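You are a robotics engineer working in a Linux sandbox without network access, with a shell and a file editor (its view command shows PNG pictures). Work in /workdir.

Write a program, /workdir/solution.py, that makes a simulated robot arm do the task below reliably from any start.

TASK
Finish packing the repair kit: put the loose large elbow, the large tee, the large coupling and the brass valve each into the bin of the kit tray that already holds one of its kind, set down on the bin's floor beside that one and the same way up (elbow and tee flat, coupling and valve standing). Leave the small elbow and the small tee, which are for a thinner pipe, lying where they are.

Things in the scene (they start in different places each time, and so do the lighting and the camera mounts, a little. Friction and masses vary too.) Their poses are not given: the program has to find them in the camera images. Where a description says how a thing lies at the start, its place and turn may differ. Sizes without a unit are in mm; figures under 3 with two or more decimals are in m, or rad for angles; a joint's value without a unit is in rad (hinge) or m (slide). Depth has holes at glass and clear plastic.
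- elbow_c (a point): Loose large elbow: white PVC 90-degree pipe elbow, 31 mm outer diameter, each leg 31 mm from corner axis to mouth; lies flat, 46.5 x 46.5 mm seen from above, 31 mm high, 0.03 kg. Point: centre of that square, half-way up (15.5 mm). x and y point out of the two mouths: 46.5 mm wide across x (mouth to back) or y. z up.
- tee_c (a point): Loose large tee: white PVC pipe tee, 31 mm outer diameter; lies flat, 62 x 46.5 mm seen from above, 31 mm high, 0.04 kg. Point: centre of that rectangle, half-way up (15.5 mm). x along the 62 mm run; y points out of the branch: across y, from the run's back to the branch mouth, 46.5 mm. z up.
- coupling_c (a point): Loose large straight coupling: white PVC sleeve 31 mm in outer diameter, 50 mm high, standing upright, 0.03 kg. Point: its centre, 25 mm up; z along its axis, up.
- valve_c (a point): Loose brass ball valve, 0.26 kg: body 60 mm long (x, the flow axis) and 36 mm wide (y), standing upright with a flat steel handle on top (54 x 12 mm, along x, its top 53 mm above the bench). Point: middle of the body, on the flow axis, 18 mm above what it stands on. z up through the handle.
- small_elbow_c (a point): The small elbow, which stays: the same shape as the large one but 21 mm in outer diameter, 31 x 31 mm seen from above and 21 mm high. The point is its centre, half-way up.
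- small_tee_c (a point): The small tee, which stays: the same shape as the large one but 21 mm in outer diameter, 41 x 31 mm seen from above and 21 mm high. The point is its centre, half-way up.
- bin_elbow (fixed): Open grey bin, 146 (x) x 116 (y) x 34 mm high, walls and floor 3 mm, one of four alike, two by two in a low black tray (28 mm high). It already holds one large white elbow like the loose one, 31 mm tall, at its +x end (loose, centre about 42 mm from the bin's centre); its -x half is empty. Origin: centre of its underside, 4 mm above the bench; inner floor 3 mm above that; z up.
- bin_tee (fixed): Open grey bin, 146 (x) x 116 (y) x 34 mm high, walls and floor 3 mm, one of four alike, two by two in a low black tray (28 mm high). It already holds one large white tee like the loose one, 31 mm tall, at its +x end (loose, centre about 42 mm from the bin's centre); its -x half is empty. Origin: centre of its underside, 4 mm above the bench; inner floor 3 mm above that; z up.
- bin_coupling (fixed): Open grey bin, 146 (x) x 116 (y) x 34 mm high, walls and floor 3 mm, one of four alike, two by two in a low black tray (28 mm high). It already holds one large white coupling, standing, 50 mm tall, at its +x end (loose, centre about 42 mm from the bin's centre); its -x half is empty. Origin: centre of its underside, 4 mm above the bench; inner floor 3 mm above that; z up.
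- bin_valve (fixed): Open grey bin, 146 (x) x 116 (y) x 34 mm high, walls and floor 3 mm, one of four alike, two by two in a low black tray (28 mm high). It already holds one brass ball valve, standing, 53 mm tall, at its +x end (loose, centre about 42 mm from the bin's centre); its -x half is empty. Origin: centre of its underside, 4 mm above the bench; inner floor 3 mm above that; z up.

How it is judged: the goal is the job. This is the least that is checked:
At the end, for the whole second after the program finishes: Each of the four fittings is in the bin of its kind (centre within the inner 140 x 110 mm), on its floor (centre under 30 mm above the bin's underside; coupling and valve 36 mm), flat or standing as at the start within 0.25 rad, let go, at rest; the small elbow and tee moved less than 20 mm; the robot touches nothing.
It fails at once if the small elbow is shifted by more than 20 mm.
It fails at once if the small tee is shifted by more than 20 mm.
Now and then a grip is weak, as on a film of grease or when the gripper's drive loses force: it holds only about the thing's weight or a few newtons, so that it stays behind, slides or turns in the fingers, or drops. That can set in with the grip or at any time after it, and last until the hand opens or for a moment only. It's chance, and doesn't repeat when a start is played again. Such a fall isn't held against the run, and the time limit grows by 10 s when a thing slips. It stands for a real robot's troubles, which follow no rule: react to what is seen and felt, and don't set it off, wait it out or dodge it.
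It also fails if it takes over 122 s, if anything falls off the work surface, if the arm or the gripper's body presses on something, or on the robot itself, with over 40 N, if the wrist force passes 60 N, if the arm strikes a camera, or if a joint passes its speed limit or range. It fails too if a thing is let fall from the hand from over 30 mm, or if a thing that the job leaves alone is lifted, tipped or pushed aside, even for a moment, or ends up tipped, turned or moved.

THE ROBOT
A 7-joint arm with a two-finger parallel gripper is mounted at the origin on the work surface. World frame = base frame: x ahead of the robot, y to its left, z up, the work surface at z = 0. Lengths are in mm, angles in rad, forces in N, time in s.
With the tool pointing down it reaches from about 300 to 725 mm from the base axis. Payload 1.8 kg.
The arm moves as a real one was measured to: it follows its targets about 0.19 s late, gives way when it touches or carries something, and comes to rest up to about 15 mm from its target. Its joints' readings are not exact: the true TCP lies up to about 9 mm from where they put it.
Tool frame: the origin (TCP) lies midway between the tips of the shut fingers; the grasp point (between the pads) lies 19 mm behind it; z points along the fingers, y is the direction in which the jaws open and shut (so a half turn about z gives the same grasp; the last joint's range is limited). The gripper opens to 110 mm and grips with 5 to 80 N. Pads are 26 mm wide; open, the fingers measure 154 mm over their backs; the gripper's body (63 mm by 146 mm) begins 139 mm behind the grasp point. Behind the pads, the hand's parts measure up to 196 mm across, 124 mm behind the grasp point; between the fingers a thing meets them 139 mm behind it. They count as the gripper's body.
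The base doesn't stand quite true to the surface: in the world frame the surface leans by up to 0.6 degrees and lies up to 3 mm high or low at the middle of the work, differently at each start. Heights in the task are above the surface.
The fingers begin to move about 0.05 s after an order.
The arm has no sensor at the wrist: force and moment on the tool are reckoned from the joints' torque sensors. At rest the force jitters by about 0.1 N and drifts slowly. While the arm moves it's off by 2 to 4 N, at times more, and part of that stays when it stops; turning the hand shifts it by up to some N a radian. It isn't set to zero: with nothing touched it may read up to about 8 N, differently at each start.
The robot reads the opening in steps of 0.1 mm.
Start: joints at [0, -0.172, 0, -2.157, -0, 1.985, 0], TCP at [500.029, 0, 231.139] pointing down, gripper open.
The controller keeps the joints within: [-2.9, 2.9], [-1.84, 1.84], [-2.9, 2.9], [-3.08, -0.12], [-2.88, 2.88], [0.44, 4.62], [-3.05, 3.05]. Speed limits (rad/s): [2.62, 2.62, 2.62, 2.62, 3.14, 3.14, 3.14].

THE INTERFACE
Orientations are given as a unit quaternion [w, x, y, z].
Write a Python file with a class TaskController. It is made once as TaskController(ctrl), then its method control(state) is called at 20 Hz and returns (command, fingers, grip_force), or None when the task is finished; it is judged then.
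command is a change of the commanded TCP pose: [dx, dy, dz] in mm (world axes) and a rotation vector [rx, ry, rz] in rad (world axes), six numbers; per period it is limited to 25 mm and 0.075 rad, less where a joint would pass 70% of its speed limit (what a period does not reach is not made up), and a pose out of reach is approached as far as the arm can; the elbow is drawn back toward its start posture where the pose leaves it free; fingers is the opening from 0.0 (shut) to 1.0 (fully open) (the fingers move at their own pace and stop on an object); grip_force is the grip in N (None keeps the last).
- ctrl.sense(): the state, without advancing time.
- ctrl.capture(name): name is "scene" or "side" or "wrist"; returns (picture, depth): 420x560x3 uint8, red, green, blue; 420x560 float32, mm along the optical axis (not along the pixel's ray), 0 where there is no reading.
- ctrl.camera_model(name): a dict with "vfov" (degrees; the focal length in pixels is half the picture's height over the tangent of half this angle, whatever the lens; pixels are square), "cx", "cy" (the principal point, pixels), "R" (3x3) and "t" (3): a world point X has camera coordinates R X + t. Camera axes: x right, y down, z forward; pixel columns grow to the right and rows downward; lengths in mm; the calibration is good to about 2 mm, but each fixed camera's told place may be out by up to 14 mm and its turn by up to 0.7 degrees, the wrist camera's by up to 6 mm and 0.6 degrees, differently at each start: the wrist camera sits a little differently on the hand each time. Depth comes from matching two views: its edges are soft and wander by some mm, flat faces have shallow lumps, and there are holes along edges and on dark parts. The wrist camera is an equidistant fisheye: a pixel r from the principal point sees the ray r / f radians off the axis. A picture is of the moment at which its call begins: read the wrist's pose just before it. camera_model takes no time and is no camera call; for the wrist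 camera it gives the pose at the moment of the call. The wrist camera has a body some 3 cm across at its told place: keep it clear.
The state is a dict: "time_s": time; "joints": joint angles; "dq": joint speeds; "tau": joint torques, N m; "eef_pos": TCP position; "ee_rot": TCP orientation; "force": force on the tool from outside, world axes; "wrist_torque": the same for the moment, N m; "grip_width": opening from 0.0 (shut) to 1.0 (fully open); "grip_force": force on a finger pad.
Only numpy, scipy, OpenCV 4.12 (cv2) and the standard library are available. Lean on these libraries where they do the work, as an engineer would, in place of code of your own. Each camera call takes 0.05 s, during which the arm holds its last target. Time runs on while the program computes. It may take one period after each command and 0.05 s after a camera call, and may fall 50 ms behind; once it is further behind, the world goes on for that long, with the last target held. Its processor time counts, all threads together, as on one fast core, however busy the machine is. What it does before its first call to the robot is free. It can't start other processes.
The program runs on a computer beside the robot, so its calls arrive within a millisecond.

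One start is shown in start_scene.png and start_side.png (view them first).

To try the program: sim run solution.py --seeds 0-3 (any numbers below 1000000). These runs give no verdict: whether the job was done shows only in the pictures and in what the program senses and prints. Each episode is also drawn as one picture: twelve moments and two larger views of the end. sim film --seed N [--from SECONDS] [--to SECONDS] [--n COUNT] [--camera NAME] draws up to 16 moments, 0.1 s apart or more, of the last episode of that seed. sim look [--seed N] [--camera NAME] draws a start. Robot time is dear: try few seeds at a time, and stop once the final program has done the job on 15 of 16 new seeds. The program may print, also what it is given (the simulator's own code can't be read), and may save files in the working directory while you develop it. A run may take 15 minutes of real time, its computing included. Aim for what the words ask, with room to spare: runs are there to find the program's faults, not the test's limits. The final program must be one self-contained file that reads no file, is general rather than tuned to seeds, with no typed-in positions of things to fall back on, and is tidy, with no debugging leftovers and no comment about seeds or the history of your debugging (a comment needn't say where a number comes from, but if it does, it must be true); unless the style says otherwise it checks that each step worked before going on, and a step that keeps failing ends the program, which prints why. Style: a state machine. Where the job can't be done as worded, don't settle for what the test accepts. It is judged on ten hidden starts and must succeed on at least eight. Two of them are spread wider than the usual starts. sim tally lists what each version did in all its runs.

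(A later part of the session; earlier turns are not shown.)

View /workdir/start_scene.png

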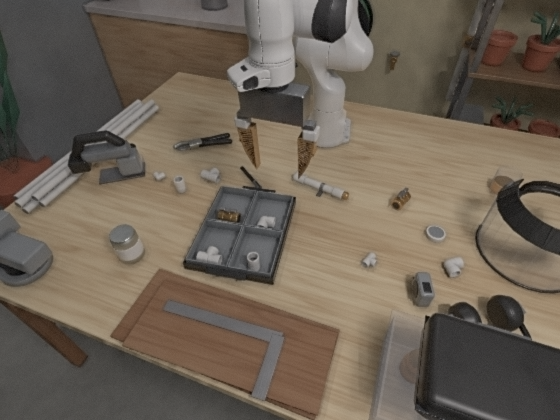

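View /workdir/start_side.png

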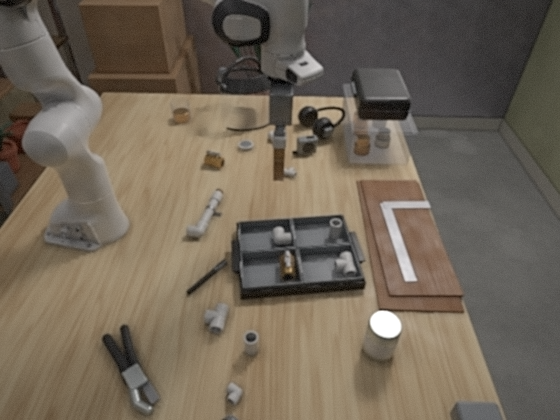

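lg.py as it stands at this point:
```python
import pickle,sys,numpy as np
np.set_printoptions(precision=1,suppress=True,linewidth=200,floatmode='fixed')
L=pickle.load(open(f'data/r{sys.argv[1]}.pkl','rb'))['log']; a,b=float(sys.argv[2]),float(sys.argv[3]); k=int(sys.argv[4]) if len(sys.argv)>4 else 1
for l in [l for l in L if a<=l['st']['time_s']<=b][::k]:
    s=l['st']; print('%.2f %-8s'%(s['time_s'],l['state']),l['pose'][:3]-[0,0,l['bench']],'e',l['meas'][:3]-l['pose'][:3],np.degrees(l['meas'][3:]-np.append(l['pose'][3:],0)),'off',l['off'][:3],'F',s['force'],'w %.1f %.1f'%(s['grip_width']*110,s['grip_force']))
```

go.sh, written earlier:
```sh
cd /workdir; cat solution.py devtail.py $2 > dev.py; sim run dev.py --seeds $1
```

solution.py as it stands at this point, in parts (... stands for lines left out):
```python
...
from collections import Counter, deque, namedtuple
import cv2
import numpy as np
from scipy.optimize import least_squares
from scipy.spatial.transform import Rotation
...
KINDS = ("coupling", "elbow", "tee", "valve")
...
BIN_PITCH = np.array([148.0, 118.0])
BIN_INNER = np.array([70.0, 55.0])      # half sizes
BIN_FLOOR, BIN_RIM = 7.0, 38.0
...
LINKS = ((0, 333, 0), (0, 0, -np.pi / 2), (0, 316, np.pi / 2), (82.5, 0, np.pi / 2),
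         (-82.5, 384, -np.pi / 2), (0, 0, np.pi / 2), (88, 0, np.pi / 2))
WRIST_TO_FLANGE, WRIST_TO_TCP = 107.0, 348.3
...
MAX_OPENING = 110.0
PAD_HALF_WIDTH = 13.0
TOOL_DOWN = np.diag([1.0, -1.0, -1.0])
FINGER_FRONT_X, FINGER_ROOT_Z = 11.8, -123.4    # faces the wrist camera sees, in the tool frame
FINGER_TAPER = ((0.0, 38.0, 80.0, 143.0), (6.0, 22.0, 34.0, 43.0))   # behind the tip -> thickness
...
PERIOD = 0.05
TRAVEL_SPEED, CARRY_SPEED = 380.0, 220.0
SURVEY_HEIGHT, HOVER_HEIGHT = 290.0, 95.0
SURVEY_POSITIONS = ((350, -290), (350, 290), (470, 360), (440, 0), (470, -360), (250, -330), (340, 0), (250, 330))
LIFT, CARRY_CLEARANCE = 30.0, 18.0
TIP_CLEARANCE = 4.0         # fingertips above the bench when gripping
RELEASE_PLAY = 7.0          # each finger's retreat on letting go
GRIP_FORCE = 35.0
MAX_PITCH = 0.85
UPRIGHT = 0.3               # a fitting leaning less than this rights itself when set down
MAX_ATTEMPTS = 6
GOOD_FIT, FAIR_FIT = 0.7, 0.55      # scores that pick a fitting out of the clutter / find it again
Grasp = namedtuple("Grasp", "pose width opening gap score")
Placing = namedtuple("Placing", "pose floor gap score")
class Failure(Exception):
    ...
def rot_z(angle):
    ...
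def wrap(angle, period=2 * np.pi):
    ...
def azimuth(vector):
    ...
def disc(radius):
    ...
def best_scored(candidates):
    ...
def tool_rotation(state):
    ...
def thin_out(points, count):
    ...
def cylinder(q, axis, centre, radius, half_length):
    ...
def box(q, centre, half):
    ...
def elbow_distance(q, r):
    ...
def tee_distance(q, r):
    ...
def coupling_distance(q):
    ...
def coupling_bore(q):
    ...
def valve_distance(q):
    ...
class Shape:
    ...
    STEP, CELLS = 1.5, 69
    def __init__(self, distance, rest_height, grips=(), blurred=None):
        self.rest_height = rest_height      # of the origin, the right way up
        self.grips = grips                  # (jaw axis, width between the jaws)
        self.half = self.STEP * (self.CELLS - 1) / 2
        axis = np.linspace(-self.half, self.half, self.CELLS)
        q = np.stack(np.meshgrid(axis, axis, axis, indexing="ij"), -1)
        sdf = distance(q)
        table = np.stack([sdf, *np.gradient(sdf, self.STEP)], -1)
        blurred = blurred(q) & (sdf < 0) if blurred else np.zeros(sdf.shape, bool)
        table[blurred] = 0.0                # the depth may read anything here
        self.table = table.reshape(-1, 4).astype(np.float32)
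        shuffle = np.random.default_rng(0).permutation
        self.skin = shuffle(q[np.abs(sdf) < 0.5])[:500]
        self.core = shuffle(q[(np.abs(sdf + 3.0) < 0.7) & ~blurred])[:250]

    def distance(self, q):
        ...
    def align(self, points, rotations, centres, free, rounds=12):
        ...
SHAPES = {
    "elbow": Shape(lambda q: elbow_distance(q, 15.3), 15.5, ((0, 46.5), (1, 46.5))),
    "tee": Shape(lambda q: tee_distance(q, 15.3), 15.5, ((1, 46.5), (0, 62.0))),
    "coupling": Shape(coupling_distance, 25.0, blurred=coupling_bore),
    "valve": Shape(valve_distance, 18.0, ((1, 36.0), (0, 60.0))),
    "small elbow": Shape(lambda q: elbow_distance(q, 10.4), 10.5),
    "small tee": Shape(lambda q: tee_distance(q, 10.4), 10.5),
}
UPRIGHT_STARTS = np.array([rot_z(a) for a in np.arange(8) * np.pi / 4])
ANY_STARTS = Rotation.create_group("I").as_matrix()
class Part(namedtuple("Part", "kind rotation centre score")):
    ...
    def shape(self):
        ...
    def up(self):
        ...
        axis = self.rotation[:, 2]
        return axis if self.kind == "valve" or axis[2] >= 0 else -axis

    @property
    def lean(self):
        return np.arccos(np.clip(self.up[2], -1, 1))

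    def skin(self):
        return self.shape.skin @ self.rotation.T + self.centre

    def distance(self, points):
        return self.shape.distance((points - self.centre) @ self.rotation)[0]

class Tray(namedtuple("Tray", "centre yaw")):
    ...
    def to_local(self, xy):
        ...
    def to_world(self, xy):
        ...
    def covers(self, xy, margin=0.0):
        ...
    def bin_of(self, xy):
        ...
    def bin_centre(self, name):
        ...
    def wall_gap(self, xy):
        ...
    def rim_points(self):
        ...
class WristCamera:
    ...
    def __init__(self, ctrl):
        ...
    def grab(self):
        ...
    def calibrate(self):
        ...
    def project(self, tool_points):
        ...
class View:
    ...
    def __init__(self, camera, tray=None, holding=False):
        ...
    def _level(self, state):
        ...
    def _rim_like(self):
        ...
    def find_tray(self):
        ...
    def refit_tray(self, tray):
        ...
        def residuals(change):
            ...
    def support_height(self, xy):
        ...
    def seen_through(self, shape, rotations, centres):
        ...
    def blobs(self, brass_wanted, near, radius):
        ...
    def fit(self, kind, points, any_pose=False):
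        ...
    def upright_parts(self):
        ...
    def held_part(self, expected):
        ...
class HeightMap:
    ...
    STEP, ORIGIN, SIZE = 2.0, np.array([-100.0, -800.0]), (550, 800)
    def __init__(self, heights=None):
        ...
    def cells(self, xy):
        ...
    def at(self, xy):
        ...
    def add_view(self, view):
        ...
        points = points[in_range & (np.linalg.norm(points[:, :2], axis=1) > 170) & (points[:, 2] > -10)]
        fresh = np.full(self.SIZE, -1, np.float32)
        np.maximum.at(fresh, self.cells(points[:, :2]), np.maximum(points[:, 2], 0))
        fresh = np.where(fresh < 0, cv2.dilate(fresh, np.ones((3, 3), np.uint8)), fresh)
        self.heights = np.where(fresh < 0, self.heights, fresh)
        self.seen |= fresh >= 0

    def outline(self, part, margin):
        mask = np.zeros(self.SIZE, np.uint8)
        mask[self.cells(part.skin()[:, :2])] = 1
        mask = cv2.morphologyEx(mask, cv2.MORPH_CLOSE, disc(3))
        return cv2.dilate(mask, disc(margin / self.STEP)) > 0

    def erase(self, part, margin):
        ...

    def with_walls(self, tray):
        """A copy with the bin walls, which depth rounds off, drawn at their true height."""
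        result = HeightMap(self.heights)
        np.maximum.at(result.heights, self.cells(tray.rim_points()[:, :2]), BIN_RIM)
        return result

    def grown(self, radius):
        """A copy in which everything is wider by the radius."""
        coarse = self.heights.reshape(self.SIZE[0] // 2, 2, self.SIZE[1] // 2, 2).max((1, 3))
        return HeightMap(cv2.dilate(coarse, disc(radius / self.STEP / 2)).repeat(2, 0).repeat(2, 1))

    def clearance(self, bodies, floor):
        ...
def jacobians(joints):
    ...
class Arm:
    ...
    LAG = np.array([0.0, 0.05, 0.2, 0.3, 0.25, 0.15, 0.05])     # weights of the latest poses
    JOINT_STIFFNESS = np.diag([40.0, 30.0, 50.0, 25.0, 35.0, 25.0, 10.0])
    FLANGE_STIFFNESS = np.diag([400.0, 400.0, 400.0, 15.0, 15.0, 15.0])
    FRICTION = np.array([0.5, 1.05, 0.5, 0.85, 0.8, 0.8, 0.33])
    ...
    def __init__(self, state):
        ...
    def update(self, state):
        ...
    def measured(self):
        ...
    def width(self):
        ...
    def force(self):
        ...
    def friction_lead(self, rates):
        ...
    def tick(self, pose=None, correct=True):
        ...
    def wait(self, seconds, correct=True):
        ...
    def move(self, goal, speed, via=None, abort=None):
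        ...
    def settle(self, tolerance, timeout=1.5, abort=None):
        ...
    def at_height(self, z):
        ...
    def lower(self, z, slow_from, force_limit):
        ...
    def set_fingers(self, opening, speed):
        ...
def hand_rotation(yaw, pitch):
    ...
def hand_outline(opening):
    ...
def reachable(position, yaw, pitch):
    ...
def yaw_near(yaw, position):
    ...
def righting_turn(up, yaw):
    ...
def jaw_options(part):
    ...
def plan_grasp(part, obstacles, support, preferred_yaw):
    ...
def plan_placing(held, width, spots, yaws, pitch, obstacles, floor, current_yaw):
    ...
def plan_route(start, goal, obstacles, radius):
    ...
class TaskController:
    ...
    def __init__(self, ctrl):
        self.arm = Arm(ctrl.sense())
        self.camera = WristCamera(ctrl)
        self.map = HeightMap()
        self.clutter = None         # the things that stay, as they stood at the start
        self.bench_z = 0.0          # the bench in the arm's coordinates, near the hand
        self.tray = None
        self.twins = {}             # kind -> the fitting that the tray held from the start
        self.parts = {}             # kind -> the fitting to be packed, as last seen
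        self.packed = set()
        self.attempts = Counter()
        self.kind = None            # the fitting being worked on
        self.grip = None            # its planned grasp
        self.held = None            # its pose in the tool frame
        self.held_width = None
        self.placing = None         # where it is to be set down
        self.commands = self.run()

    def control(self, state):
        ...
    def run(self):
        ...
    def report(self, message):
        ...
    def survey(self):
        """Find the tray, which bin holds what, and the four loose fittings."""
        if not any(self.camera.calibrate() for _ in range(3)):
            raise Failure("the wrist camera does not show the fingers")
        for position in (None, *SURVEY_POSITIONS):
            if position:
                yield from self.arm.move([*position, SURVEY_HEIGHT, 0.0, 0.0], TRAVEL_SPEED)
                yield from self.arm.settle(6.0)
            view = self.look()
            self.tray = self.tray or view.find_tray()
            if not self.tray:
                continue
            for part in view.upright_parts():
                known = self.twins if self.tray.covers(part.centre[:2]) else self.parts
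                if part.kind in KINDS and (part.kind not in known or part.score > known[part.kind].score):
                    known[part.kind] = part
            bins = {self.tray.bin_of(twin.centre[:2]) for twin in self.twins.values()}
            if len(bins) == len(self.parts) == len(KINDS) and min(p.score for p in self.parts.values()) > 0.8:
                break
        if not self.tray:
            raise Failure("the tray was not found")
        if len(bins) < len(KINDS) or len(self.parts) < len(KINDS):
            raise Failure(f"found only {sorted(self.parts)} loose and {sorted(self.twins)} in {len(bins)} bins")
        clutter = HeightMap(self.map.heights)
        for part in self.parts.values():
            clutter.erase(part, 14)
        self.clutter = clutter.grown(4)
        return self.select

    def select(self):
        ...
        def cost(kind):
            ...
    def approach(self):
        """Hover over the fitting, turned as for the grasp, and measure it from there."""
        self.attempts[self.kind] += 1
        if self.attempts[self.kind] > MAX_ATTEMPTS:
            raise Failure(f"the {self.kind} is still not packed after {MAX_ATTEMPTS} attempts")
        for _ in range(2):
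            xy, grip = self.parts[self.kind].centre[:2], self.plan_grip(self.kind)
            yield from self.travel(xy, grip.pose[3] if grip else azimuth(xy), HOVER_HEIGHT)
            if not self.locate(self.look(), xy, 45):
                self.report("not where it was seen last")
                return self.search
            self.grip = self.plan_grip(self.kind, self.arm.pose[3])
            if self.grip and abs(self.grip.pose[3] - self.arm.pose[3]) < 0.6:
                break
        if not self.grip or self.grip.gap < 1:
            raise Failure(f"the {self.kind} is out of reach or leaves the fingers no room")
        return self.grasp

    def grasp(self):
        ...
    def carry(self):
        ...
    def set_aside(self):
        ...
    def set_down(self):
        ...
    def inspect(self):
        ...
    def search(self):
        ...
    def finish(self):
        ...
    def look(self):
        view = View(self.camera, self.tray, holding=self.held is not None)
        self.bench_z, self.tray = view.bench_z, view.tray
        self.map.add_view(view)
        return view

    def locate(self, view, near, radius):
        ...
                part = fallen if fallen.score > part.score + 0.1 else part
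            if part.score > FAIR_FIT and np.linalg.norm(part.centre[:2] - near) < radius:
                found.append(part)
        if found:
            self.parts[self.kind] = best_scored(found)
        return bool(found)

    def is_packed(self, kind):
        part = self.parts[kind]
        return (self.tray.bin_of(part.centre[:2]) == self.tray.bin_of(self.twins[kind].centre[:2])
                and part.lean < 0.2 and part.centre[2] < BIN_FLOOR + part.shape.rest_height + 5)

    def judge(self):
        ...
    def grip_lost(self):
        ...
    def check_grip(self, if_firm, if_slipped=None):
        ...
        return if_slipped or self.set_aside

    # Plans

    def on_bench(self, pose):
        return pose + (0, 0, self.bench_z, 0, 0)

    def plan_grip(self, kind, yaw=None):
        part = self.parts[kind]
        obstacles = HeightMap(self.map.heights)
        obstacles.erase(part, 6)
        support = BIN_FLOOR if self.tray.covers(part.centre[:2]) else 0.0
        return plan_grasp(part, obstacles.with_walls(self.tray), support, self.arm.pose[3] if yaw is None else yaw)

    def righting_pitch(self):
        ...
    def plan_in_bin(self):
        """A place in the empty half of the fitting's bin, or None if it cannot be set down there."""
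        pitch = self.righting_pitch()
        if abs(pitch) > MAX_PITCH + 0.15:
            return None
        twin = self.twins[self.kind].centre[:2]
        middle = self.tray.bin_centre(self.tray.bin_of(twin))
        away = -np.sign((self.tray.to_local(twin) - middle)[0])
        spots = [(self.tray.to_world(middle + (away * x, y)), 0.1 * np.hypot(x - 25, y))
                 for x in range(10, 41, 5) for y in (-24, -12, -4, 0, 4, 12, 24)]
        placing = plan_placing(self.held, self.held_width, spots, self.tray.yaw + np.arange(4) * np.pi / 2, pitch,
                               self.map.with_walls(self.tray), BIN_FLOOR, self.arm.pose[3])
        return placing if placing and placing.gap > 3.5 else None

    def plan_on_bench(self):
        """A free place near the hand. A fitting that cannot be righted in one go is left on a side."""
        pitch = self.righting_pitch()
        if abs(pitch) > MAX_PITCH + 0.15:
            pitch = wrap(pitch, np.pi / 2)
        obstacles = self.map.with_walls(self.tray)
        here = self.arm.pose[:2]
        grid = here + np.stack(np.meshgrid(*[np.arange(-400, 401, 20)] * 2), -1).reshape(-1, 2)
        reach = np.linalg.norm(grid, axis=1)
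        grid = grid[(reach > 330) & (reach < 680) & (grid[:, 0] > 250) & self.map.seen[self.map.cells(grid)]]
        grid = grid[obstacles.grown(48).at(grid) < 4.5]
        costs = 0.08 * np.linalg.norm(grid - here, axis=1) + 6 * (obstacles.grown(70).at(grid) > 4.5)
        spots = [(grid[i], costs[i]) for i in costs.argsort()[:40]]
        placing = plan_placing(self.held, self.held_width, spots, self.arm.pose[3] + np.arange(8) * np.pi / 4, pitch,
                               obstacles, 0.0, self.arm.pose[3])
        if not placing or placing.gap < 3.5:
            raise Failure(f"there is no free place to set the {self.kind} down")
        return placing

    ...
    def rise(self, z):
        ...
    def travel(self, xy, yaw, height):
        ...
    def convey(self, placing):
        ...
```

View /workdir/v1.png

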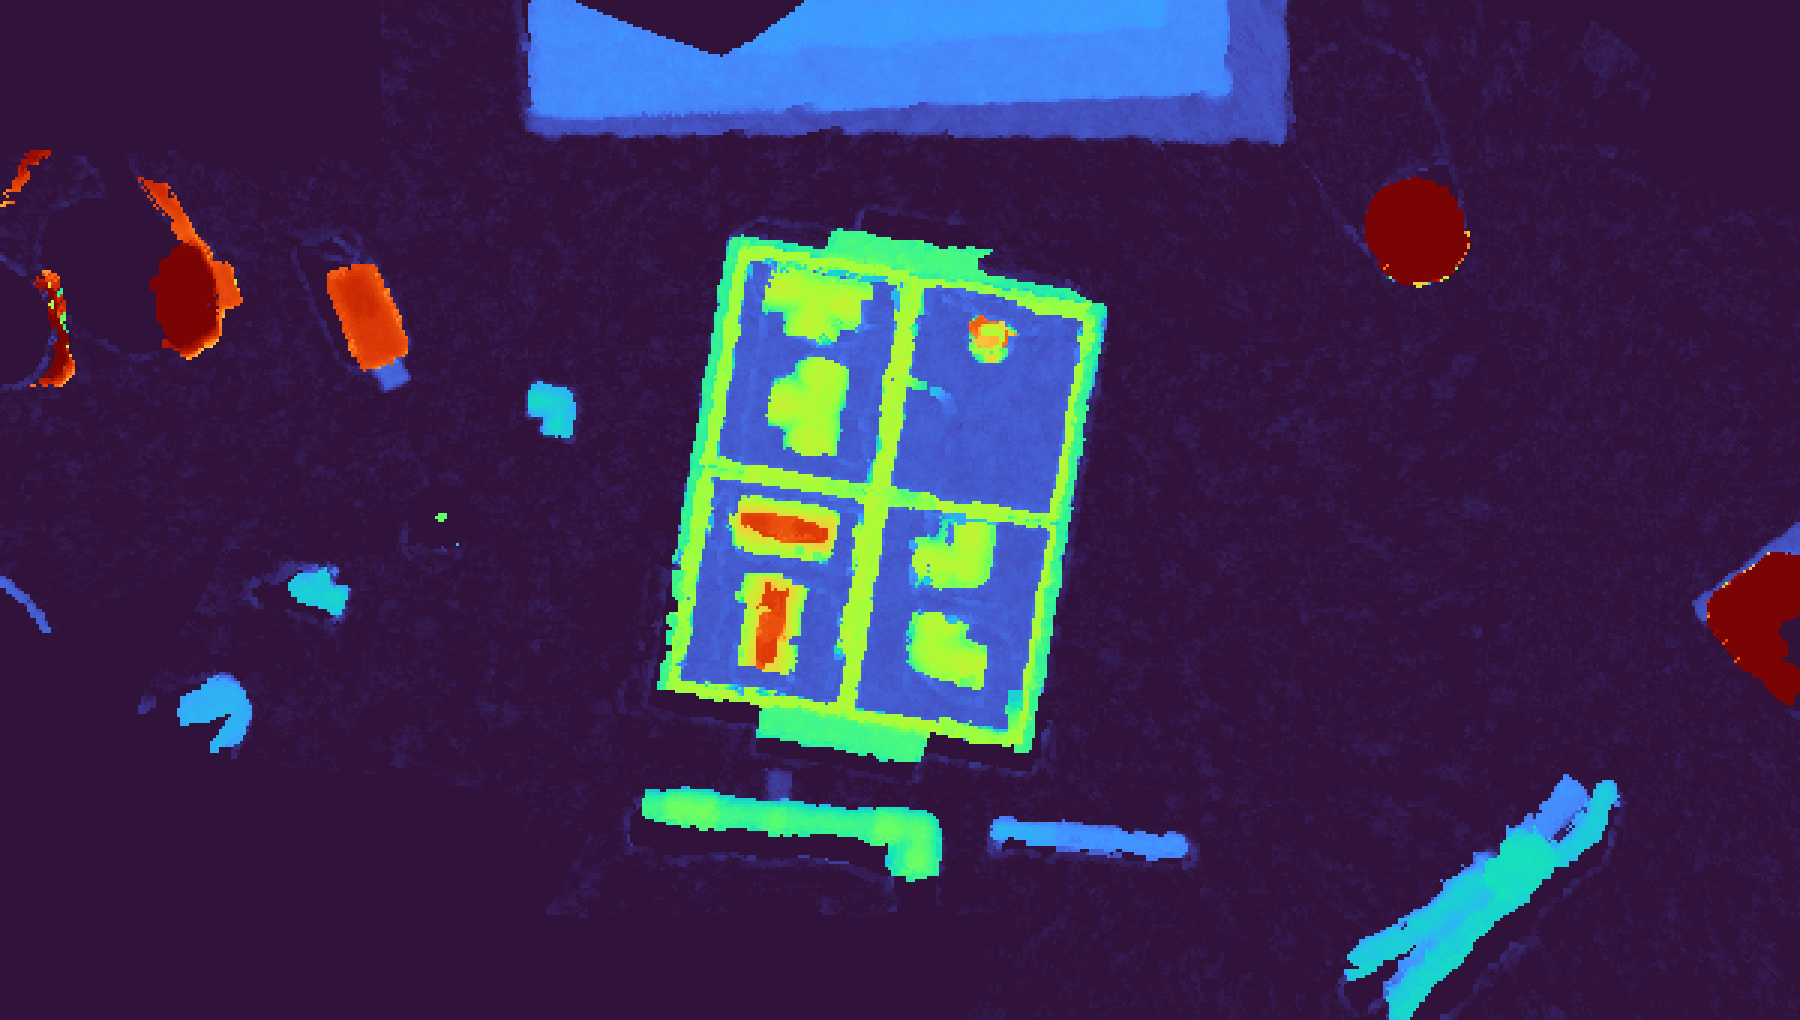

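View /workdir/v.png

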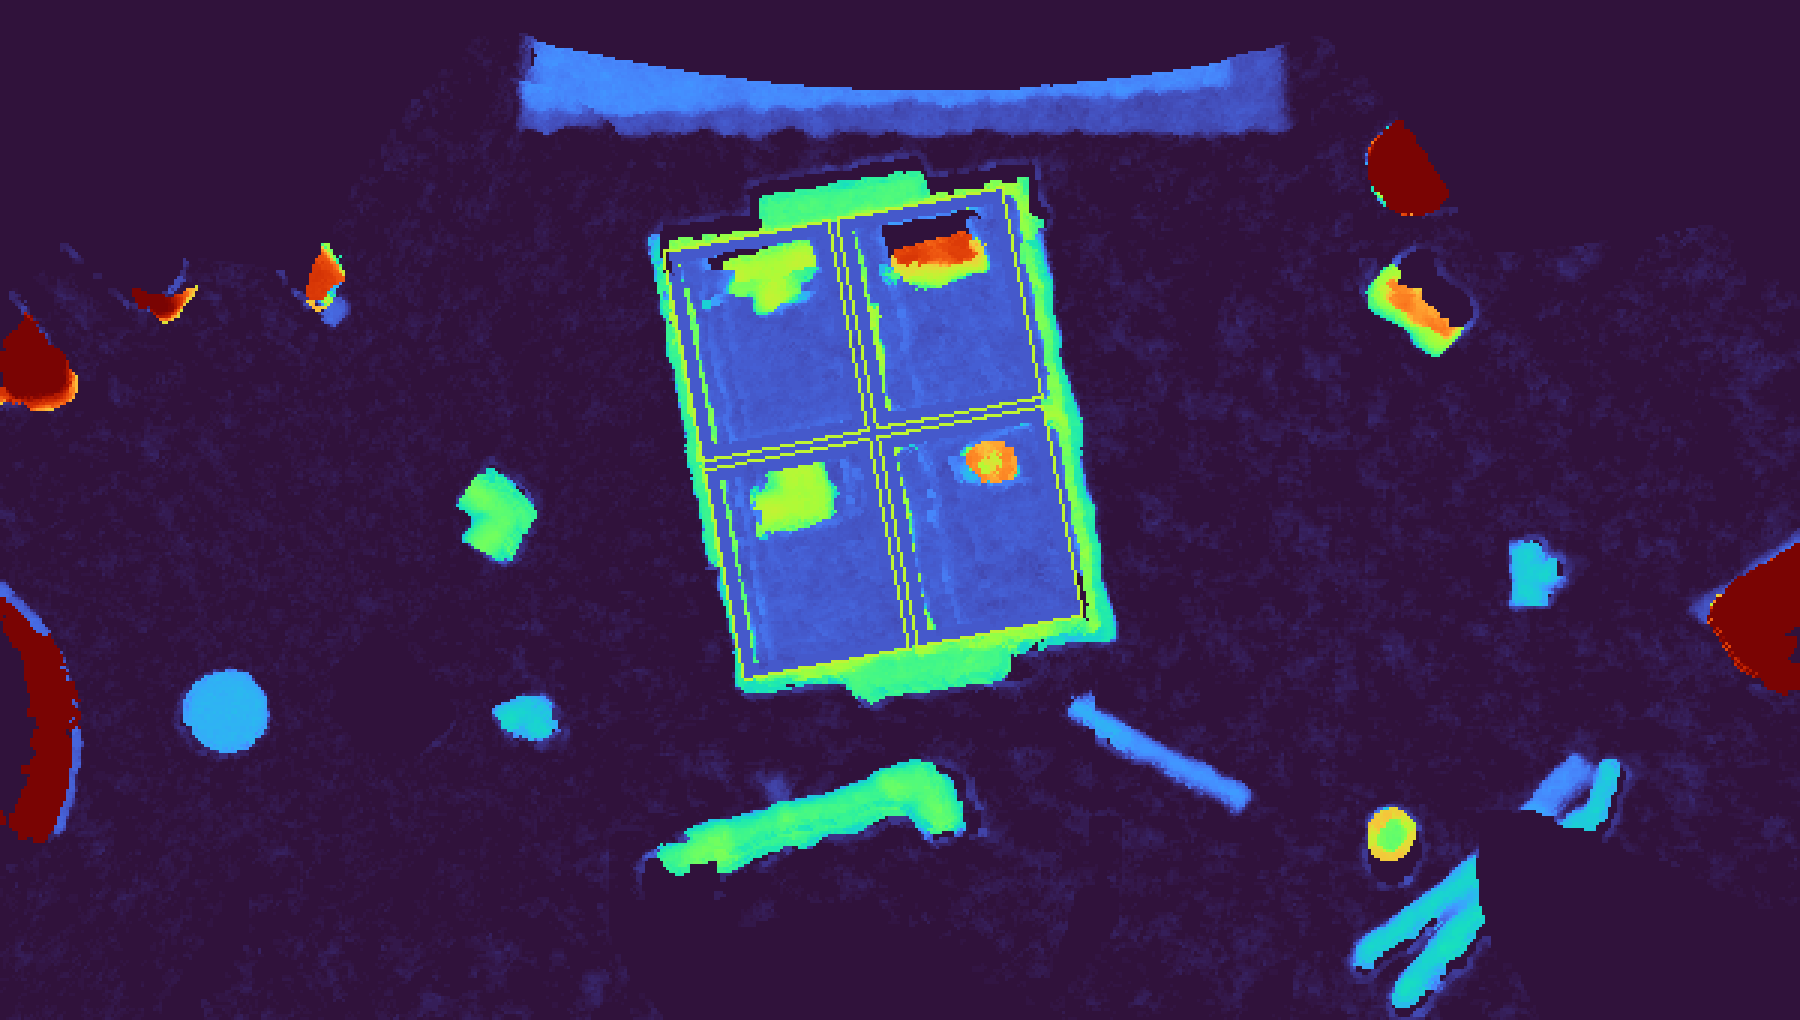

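```bash
cd /workdir; python3 - <<'E'
s=open('solution.py').read()
def rep(a,b,n=1):
    global s
    assert s.count(a)==n,(a,s.count(a)); s=s.replace(a,b)
a=s.index('    def outline(self'); b=s.index('    def grown(self')
s=s[:a]+'''    def footprint(self, xy, margin=0.0):
        """The cells within the margin of the points' convex hull."""
        mask = np.zeros(self.SIZE, np.uint8)
        cv2.fillConvexPoly(mask, cv2.convexHull(np.column_stack(self.cells(xy)[::-1]).astype(np.int32)), 1)
        return cv2.dilate(mask, disc(margin / self.STEP)) > 0

    def erase(self, part, margin):
        self.heights[self.footprint(part.skin()[:, :2], margin)] = 0

    def draw(self, points):
        np.maximum.at(self.heights, self.cells(points[:, :2]), points[:, 2])

    def redraw_tray(self, view, contents):
        """Draw the tray as one view shows it: views from different places differ by some mm."""
        rim = view.tray.rim_points()
        self.heights[self.footprint(rim[:, :2])] = BIN_FLOOR
        points = view.points[view.valid & (view.points[..., 2] > BIN_FLOOR + 8)]
        points = points[view.tray.covers(points[:, :2])]
        self.draw(points[(view.tray.wall_gap(points[:, :2]) > 7) | (points[:, 2] > BIN_RIM + 4)])
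        self.draw(np.concatenate([rim, *(part.skin() for part in contents)]))

'''+s[b:]
rep('''    def skin(self):''','''    def moved(self, yaw, shift):
        """This pose turned about the origin and then shifted over the bench."""
        return self._replace(rotation=rot_z(yaw) @ self.rotation, centre=rot_z(yaw) @ self.centre + (*shift, 0))

    def skin(self):''')
rep('''        self.tray = None
        self.twins = {}             # kind -> the fitting that the tray held from the start
''','''        self.view = None            # the latest one
        self.tray = None
        self.twins = {}             # kind -> the fitting that the tray held from the start, in the tray's frame
''')
rep('''        for position in (None, *SURVEY_POSITIONS):''','''        for count, position in enumerate((None, *SURVEY_POSITIONS)):''')
rep('''            self.tray = self.tray or view.find_tray()''','''            self.tray = self.tray or view.find_tray()''')
rep('''                known = self.twins if self.tray.covers(part.centre[:2]) else self.parts
''','''                known = self.parts
                if self.tray.covers(part.centre[:2]):
                    known, part = self.twins, part.moved(0.0, -self.tray.centre).moved(-self.tray.yaw, (0, 0))
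''')
rep('''            bins = {self.tray.bin_of(twin.centre[:2]) for twin in self.twins.values()}
            if len(bins) == len(self.parts) == len(KINDS) and min(p.score for p in self.parts.values()) > 0.8:
''','''            bins = {self.bin_for(kind) for kind in self.twins}
            if count >= 2 and len(bins) == len(self.parts) == len(KINDS):
''')
rep('''            yield from self.travel(xy, grip.pose[3] if grip else azimuth(xy), HOVER_HEIGHT)
''','''            yield from self.travel(xy, grip.pose[3] if grip else azimuth(xy), HOVER_HEIGHT)
            self.map.erase(self.parts[self.kind], 12)
''')
rep('''        view = View(self.camera, self.tray, holding=self.held is not None)
''','''        self.view = view = View(self.camera, self.tray, holding=self.held is not None)
''')
rep('''    def is_packed(self, kind):''','''    def bin_for(self, kind):
        return tuple(np.where(self.twins[kind].centre[:2] > 0, 1, -1).tolist())

    def is_packed(self, kind):''')
rep("== self.tray.bin_of(self.twins[kind].centre[:2])","== self.bin_for(kind)")
rep('''        obstacles = HeightMap(self.map.heights)
        obstacles.erase(part, 6)
''','''        obstacles = self.obstacles(kind)
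        obstacles.erase(part, 6)
        obstacles.draw(self.tray.rim_points())
''')
rep("obstacles.with_walls(self.tray)","obstacles")
rep('''    def plan_grip(self''','''    def obstacles(self, handled):
        """Everything that stands around while the given kind of fitting is handled."""
        contents = [twin.moved(self.tray.yaw, self.tray.centre) for twin in self.twins.values()]
        contents += [self.parts[kind] for kind in self.packed - {handled}]
        obstacles = HeightMap(self.map.heights)
        obstacles.redraw_tray(self.view, contents)
        return obstacles

    def plan_grip(self''')
rep("self.map.with_walls(self.tray)","self.obstacles(self.kind)",3)
rep('''        twin = self.twins[self.kind].centre[:2]
        middle = self.tray.bin_centre(self.tray.bin_of(twin))
        away = -np.sign((self.tray.to_local(twin) - middle)[0])
''','''        middle = self.tray.bin_centre(self.bin_for(self.kind))
        away = np.sign(middle[0] - self.twins[self.kind].centre[0])
''')
rep('''(view.tray.wall_gap(points[:, :2]) > 7) | (points[:, 2] > BIN_RIM + 4)])''','''(view.tray.wall_gap(points[:, :2]) > 7) | (points[:, 2] > BIN_RIM + 4)])''')
rep('''        points = points[view.tray.covers(points[:, :2])]
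''','''        points = points[view.tray.covers(points[:, :2]) & (np.linalg.norm(points[:, :2] - view.tcp[:2], axis=1) < 130)]
''')
rep("self.skin = shuffle(q[np.abs(sdf) < 0.5])[:500]","self.skin = shuffle(q[np.abs(sdf) < 0.5])[:800]")
open('solution.py','w').write(s)
E
time bash go.sh 1-4
```

```text
seed 1: ran (58.75 s, 0.65 s of it while the program computed)
  peaks (forces smoothed over 0.04 s; joint_speed as a share of its limit): {'wrist_N': 7.84, 'joint_speed': 0.48}
  printed:
    ID 51073
       8.8   grasp tee [372.41 342.82   4.     0.71   0.  ] open 70 gap 37 fit 0.96
             held [-0.07  0.15  0.37] turn 0.00 score 0.98 w 43.8
             held [-0.17  0.14  0.42] turn 0.00 score 0.96 w 43.8
      18.2   placed [591.8   81.04   8.81   0.18   0.  ] gap 9
      18.8 s  tee: packed
             in bin at [-21.98  -0.63] z 22.5 lean 0.00 fit 0.95
      20.3   grasp elbow [495.15 270.54   4.     0.94   0.  ] open 70 gap 40 fit 0.97
             held [ 0.05 -0.19  0.47] turn 0.00 score 0.98 w 43.8
             held [ 0.06 -0.32  0.47] turn 0.00 score 0.94 w 43.8
      29.4   placed [440.16  53.41   8.92   0.19   0.  ] gap 8
      30.0 s  elbow: packed
             in bin at [-21.97  -1.17] z 22.5 lean 0.00 fit 0.97
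      32.1   grasp coupling [ 282.71 -326.34   10.      0.26    0.  ] open 55 gap 17 fit 0.96
             held [ 1.48 -1.04 -0.05] turn 0.00 score 0.90 w 28.3
             held [ 1.23 -0.86  0.05] turn 0.00 score 0.90 w 28.3
      41.3   placed [458.21 -66.66  12.88   0.19   0.  ] gap 17
      41.8 s  coupling: packed
             in bin at [-21.72  -2.2 ] z 32.0 lean 0.00 fit 0.94
      44.8   grasp valve [ 633.36 -344.74    4.      0.89    0.  ] open 60 gap 13 fit 0.93
             held [1.54 0.45 0.09] turn 0.00 score 0.93 w 33.0
             held [ 1.01  0.33 -0.14] turn 0.00 score 0.94 w 33.0
      54.9   placed [613.02 -38.49   9.77   0.19   0.  ] gap 14
      55.4 s  valve: packed
             in bin at [-21.2   -1.54] z 25.0 lean 0.00 fit 0.93
    All four fittings are packed.
seed 2: ran (59.83 s, 0.57 s of it while the program computed)
  peaks (forces smoothed over 0.04 s; joint_speed as a share of its limit): {'wrist_N': 7.01, 'joint_speed': 0.34}
  printed:
    ID 35598
       6.6   grasp coupling [494.52 305.59  10.     0.     0.  ] open 55 gap 40 fit 0.94
             held [ 0.91  2.8  -0.19] turn 0.00 score 0.86 w 28.3
             held [ 2.04 -0.97 -0.12] turn 0.00 score 0.85 w 28.6
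      16.4   placed [555.09 -56.15  13.04  -0.14   0.  ] gap 17
      17.1 s  coupling: packed
             in bin at [-24.1   -1.87] z 32.0 lean 0.00 fit 0.96
      18.9   grasp valve [ 633.44 -232.88    4.     -0.65    0.  ] open 60 gap 40 fit 0.93
             held [0.57 0.34 0.4 ] turn 0.00 score 0.93 w 31.8
             held [0.64 0.37 0.45] turn 0.00 score 0.94 w 31.8
      29.6   placed [420.2   88.52  10.04  -0.16   0.  ] gap 14
      30.2 s  valve: packed
             in bin at [-21.7   -2.88] z 25.0 lean 0.00 fit 0.93
      33.5   grasp elbow [ 446.99 -379.79    4.     -0.8     0.  ] open 70 gap 40 fit 0.97
             held [-0.24  0.25  0.72] turn 0.00 score 0.97 w 43.0
             held [-0.25  0.16  0.62] turn 0.00 score 0.95 w 43.0
      43.5   placed [399.61 -29.98   8.99  -0.16   0.  ] gap 10
      44.1 s  elbow: packed
             in bin at [-24.17  -2.22] z 22.5 lean 0.00 fit 0.97
      46.5   grasp tee [ 487.03 -212.99    4.     -1.62    0.  ] open 70 gap 40 fit 0.96
             held [-2.53  0.65  0.83] turn 0.00 score 0.97 w 43.1
             held [-2.92  0.4   0.8 ] turn 0.00 score 0.98 w 43.1
      56.0   placed [569.32  63.95   8.87  -0.16   0.  ] gap 10
      56.6 s  tee: packed
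             in bin at [-29.02  -2.07] z 22.5 lean 0.00 fit 0.96
    All four fittings are packed.
seed 3: ran (79.43 s, 0.72 s of it while the program computed)
  peaks (forces smoothed over 0.04 s; joint_speed as a share of its limit): {'wrist_N': 6.68, 'joint_speed': 0.4}
  printed:
    ID 45720
       6.5   grasp elbow [448.72 236.29   4.     0.68   0.  ] open 70 gap 40 fit 0.97
             held [ 0.92 -0.53  0.23] turn 0.00 score 0.98 w 43.8
             held [ 0.69 -0.57  0.23] turn 0.00 score 0.87 w 43.8
      15.5   placed [572.77  38.48   8.92   0.04   0.  ] gap 10
      16.1 s  elbow: packed
             in bin at [-22.67   0.72] z 22.5 lean 0.00 fit 0.97
      20.3   grasp tee [543.08 376.39   4.    -0.56   0.  ] open 86 gap 21 fit 0.97
      23.6 s  tee: slipped out of the fingers
      26.4 s  tee: not packed yet, leaning 0.00 rad
      28.2   grasp tee [541.31 374.45   4.    -0.54   0.  ] open 86 gap 23 fit 0.98
             held [-0.8   0.1   0.13] turn 0.00 score 0.97 w 59.2
             held [-0.76 -0.12  0.14] turn 0.00 score 0.97 w 59.2
      35.8   placed [500.42 374.23   2.25   0.24   0.  ] gap 30
      36.3 s  tee: not packed yet, leaning 0.00 rad
             in bin at [ 64.23 333.14] z 15.5 lean 0.00 fit 0.98
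      38.7   grasp tee [500.69 372.19   4.     1.83   0.  ] open 70 gap 39 fit 0.97
             held [ 1.62 -0.11  0.76] turn 0.00 score 0.98 w 45.2
             held [ 1.4  -0.24  0.75] turn 0.00 score 0.95 w 45.3
      48.3   placed [420.47  33.86   9.49   0.04   0.  ] gap 10
      48.9 s  tee: packed
             in bin at [-21.89  -2.32] z 22.5 lean 0.00 fit 0.97
      52.2   grasp coupling [535.25 461.69  10.     1.57   0.  ] open 55 gap 21 fit 0.95
             held [ 1.01 -0.8  -0.18] turn 0.00 score 0.91 w 27.4
             held [ 1.01 -0.41 -0.2 ] turn 0.00 score 0.87 w 27.4
      62.8   placed [577.68 -82.38  14.12   0.04   0.  ] gap 18
      63.4 s  coupling: packed
             in bin at [-21.11  -0.63] z 32.0 lean 0.00 fit 0.97
      66.4   grasp valve [ 320.91 -290.43    4.     -1.87    0.  ] open 60 gap 40 fit 0.93
             held [-2.35  0.01 -0.05] turn 0.00 score 0.93 w 31.9
             held [-1.68 -0.22  0.04] turn 0.00 score 0.94 w 31.9
      76.1   placed [424.24 -87.14   8.8    0.04   0.  ] gap 16
      76.7 s  valve: packed
             in bin at [-25.85  -1.33] z 25.0 lean 0.00 fit 0.95
    All four fittings are packed.
seed 4: ran (62.57 s, 0.67 s of it while the program computed)
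  peaks (forces smoothed over 0.04 s; joint_speed as a share of its limit): {'wrist_N': 7.06, 'joint_speed': 0.46}
  printed:
    ID 53226
       6.4   grasp tee [340.66 363.16   4.     0.02   0.  ] open 70 gap 12 fit 0.95
             held [-1.66 -0.09  1.1 ] turn 0.00 score 0.98 w 43.8
             held [-1.53 -0.1   1.11] turn 0.00 score 0.96 w 43.8
      16.6   placed [519.04  74.36   8.48  -0.15   0.  ] gap 10
      17.2 s  tee: packed
             in bin at [-20.61  -0.26] z 22.5 lean 0.00 fit 0.96
      20.0   grasp valve [593.79 341.     4.     1.61   0.  ] open 60 gap 40 fit 0.93
             held [ 0.62 -0.17  1.13] turn 0.00 score 0.94 w 33.0
             held [ 0.34 -0.1   1.25] turn 0.00 score 0.94 w 33.0
      30.3   placed [645.95 -72.06   9.42  -0.15   0.  ] gap 13
      30.9 s  valve: packed
             in bin at [-21.63  -1.14] z 25.0 lean 0.00 fit 0.92
      34.7   grasp coupling [ 337.34 -308.98   10.     -0.      0.  ] open 55 gap 40 fit 0.96
             held [ 0.83 -0.4   0.91] turn 0.00 score 0.94 w 28.3
             held [ 0.31 -0.89  1.  ] turn 0.00 score 0.93 w 28.3
      44.8   placed [657.68  49.45  13.09  -0.15   0.  ] gap 16
      45.4 s  coupling: packed
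             in bin at [-24.4    2.24] z 32.0 lean 0.00 fit 0.95
      48.5   grasp elbow [ 534.87 -478.31    4.     -0.66    0.  ] open 70 gap 40 fit 0.95
             held [ 1.97 -0.66  0.89] turn 0.00 score 0.97 w 45.2
             held [ 2.41 -0.72  0.91] turn 0.00 score 0.94 w 45.2
      59.1   placed [492.89 -45.46   9.54  -0.16   0.  ] gap 8
      59.7 s  elbow: packed
             in bin at [-22.45   0.15] z 22.5 lean 0.00 fit 0.95
    All four fittings are packed.
seed 1 drawn, picture: /workdir/pics/film_15_1.png
seed 2 drawn, picture: /workdir/pics/film_15_2.png
seed 3 drawn, picture: /workdir/pics/film_15_3.png
seed 4 drawn, picture: /workdir/pics/film_15_4.png
4 run

real	1m26.054s
user	0m0.028s
sys	0m0.004s
```

View /workdir/pics/film_15_3.png

```bash
cd /workdir; python3 lg.py 45720 22.2 24; sim film --seed 3 --from 22 --to 24.4 --n 8 --camera wrist
```

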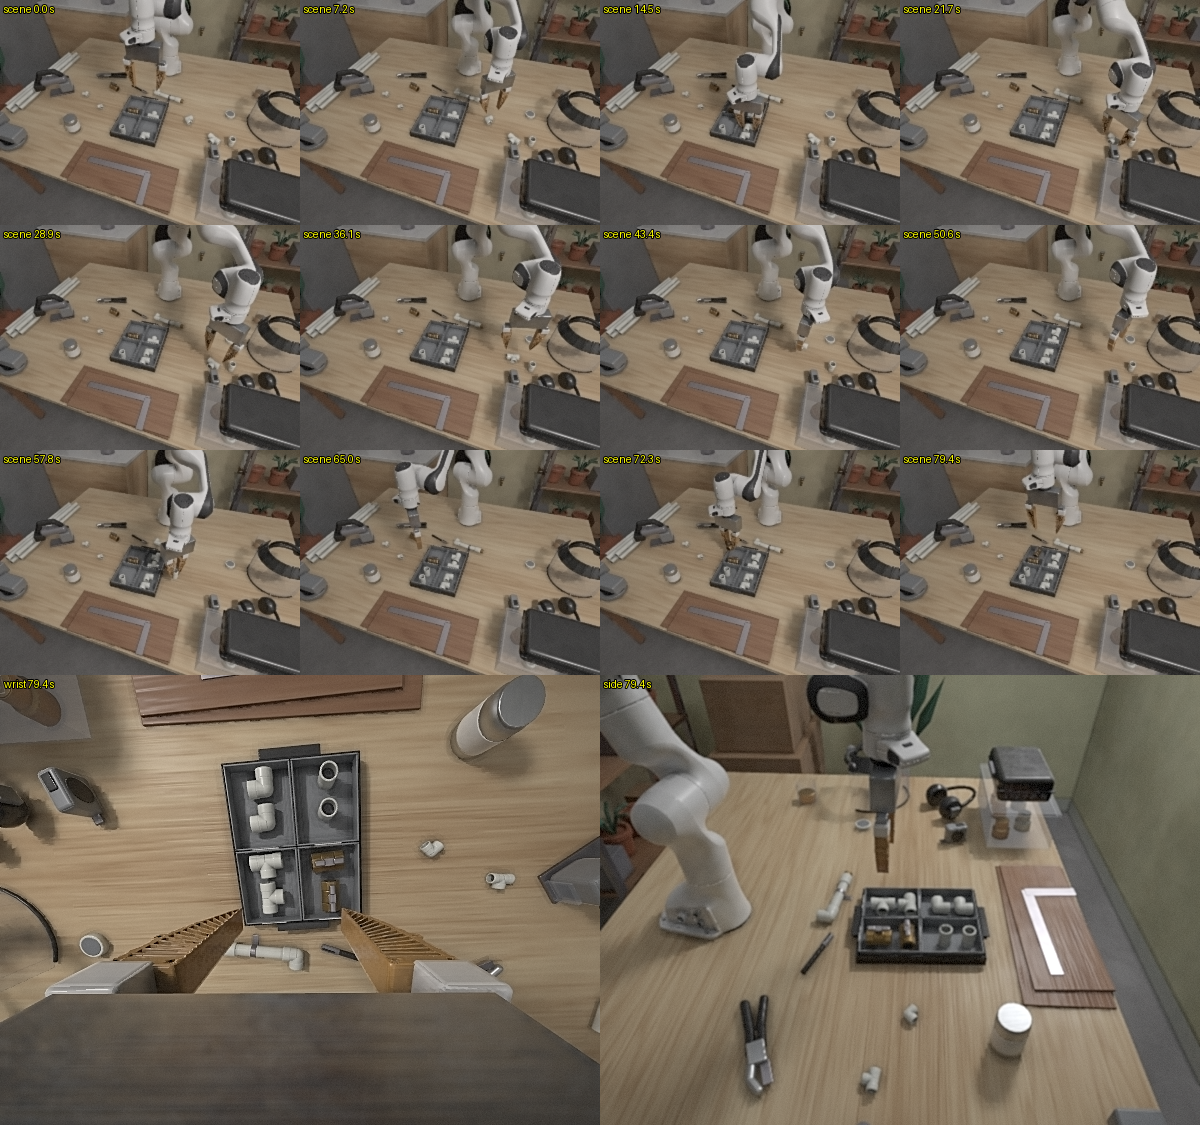

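```text
22.20 grasp    [543.1 376.4   4.0] e [-1.2 -0.7 -1.5] [ 0.0  0.1 -0.4] off [-3.7  3.0 -0.0] F [ 2.0 -0.4  0.9] w 79.2 0.0
22.25 grasp    [543.1 376.4   4.0] e [-1.3 -0.6 -1.4] [ 0.0  0.1 -0.4] off [-3.7  3.0 -0.0] F [ 2.2 -0.4  0.3] w 76.5 0.0
22.30 grasp    [543.1 376.4   4.0] e [-1.3 -0.5 -1.5] [ 0.0  0.1 -0.4] off [-3.6  2.8 -0.0] F [ 2.7 -0.1  1.0] w 73.8 0.0
22.35 grasp    [543.1 376.4   4.0] e [-1.4 -0.4 -1.4] [ 0.0  0.1 -0.3] off [-3.6  2.8 -0.0] F [ 2.1 -0.4  0.9] w 71.1 0.0
22.40 grasp    [543.1 376.4   4.0] e [-1.5 -0.3 -1.5] [ 0.0  0.1 -0.3] off [-3.6  2.7 -0.0] F [ 2.0 -0.1  1.0] w 68.4 0.0
22.45 grasp    [543.1 376.4   4.0] e [-1.6 -0.2 -1.5] [-0.0  0.1 -0.3] off [-3.6  2.8 -0.0] F [1.9 0.1 0.8] w 65.6 0.0
22.50 grasp    [543.1 376.4   4.0] e [-1.6 -0.1 -1.5] [-0.0  0.1 -0.3] off [-3.6  2.8 -0.0] F [ 2.5 -0.0  0.8] w 62.9 0.0
22.55 grasp    [543.1 376.4   4.0] e [-1.7 -0.1 -1.5] [-0.0  0.2 -0.3] off [-3.6  2.8 -0.0] F [ 2.1 -0.5  1.0] w 60.4 16.7
22.60 grasp    [543.1 376.4   4.0] e [-1.7 -0.1 -1.5] [-0.0  0.2 -0.3] off [-3.6  2.8 -0.0] F [ 1.9 -0.5  1.5] w 59.7 35.0
22.65 grasp    [543.1 376.4   4.0] e [-1.7 -0.1 -1.5] [-0.0  0.2 -0.3] off [-3.6  2.7 -0.0] F [ 1.9 -0.8  1.6] w 59.7 35.0
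22.70 grasp    [543.1 376.4   4.0] e [-1.7 -0.1 -1.5] [-0.1  0.2 -0.3] off [-3.6  2.7 -0.0] F [ 1.8 -0.5  1.6] w 59.7 35.0
22.75 grasp    [543.1 376.4   4.0] e [-1.7 -0.1 -1.5] [-0.1  0.2 -0.3] off [-3.5  2.7 -0.0] F [ 2.2 -0.4  1.3] w 61.0 7.8
22.80 grasp    [543.1 376.4   4.0] e [-1.7 -0.0 -1.5] [-0.1  0.2 -0.3] off [-3.5  2.7 -0.0] F [ 2.3 -0.1  0.9] w 61.6 1.8
22.85 grasp    [543.1 376.4   5.1] e [-1.8  0.0 -2.6] [-0.1  0.2 -0.3] off [-6.1 -0.5  3.5] F [ 2.2 -0.1  0.9] w 61.6 1.3
22.90 grasp    [543.1 376.4   6.8] e [-1.8  0.0 -4.3] [-0.1  0.2 -0.3] off [-7.1 -1.6  4.3] F [ 2.2 -0.3  1.0] w 61.6 1.2
22.95 grasp    [543.1 376.4   9.1] e [-1.8  0.1 -6.6] [-0.1  0.2 -0.3] off [-7.1 -1.9  4.7] F [ 2.4 -0.2  1.1] w 61.6 1.2
23.00 grasp    [543.1 376.4  12.0] e [-1.7  0.1 -9.4] [-0.1  0.2 -0.3] off [-6.8 -1.9  5.0] F [ 2.4 -0.3  0.5] w 61.6 1.2
23.05 grasp    [543.1 376.4  15.5] e [ -1.5   0.1 -12.4] [-0.1  0.2 -0.2] off [-6.5 -1.9  5.4] F [ 2.7 -0.5  0.3] w 61.6 1.2
23.10 grasp    [543.1 376.4  19.7] e [ -1.1   0.3 -15.7] [-0.1  0.2 -0.2] off [-6.1 -1.8  5.9] F [ 2.2 -0.2 -0.4] w 61.6 1.2
23.15 grasp    [543.1 376.4  24.7] e [ -0.8   0.5 -19.2] [-0.1  0.2 -0.1] off [-5.6 -1.7  6.5] F [ 2.0  0.4 -0.8] w 61.6 1.2
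23.20 grasp    [543.1 376.4  29.0] e [ -0.8   0.5 -21.4] [-0.1  0.2 -0.1] off [-5.4 -1.7  7.1] F [ 2.4  0.8 -1.2] w 61.6 1.2
23.25 grasp    [543.1 376.4  32.0] e [ -0.9   0.5 -21.4] [-0.1  0.2 -0.1] off [-5.6 -1.8  7.5] F [ 2.5  0.3 -1.4] w 61.6 1.2
23.30 grasp    [543.1 376.4  34.0] e [ -1.0   0.6 -19.5] [-0.1  0.2 -0.1] off [-6.1 -2.2  7.8] F [ 3.2 -0.1 -1.9] w 61.5 1.2
23.35 grasp    [543.1 376.4  34.0] e [ -1.1   0.7 -14.9] [-0.1  0.3 -0.2] off [-3.9 -0.8  6.4] F [ 2.0 -1.6 -1.0] w 61.5 1.2
23.40 grasp    [543.1 376.4  34.0] e [-0.9  0.9 -9.9] [-0.1  0.3 -0.1] off [-2.9 -0.5  5.6] F [ 1.4 -1.6 -2.3] w 61.2 1.2
23.45 grasp    [543.1 376.4  34.0] e [-0.5  1.3 -4.9] [-0.1  0.3 -0.0] off [-2.2 -0.3  4.2] F [ 1.8 -0.4 -0.9] w 60.0 1.1
23.50 grasp    [543.1 376.4  34.0] e [ 0.9  2.2 -0.5] [-0.1  0.2  0.3] off [-3.3 -1.4  2.5] F [ 2.2 -0.4 -0.5] w 39.9 0.0
23.55 search   [543.1 376.4  34.0] e [2.1 3.0 2.7] [-0.1  0.1  0.5] off [-2.5  1.9  2.8] F [ 1.1 -0.7 -0.0] w 13.9 0.0
23.60 search   [543.1 376.4  34.0] e [2.8 3.4 4.6] [-0.2 -0.0  0.7] off [-2.4  2.2  2.8] F [ 1.6 -0.9 -0.3] w 4.9 0.0
23.65 search   [543.1 376.4  34.0] e [3.0 3.4 5.0] [-0.2 -0.0  0.7] off [-2.3  2.1  2.8] F [ 2.2 -0.5 -0.5] w 11.8 0.0
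23.70 search   [543.1 376.4  34.0] e [2.9 3.4 4.8] [-0.2  0.0  0.7] off [-1.9  1.6  2.8] F [ 1.7 -0.1 -0.9] w 17.7 0.0
23.75 search   [543.1 376.4  35.1] e [2.7 3.5 3.5] [-0.2  0.1  0.7] off [-6.8 -4.0  2.4] F [ 1.6 -0.0 -0.7] w 22.1 0.0
23.80 search   [543.1 376.4  36.8] e [2.6 3.6 1.8] [-0.2  0.1  0.7] off [-7.5 -5.0  3.1] F [ 1.4 -0.1 -0.4] w 25.9 0.0
23.85 search   [543.1 376.4  39.1] e [ 2.5  3.6 -0.6] [-0.2  0.1  0.7] off [-7.3 -5.3  3.2] F [ 1.6 -0.0 -0.0] w 27.1 0.0
23.90 search   [543.1 376.4  42.0] e [ 1.6  2.8 -3.8] [-0.2  0.2  0.5] off [-6.6 -5.0  3.3] F [ 1.8 -0.1  0.4] w 27.6 0.0
23.95 search   [543.1 376.4  45.5] e [ 0.1  1.5 -7.8] [-0.2  0.3  0.2] off [-5.5 -4.2  3.8] F [1.8 0.8 0.4] w 27.7 0.0
24.00 search   [543.1 376.4  49.7] e [ -1.0   0.5 -12.3] [-0.2  0.3 -0.0] off [-4.7 -3.4  4.7] F [2.1 0.1 0.4] w 27.8 0.0
picture: /workdir/pics/part_0_3.png
```

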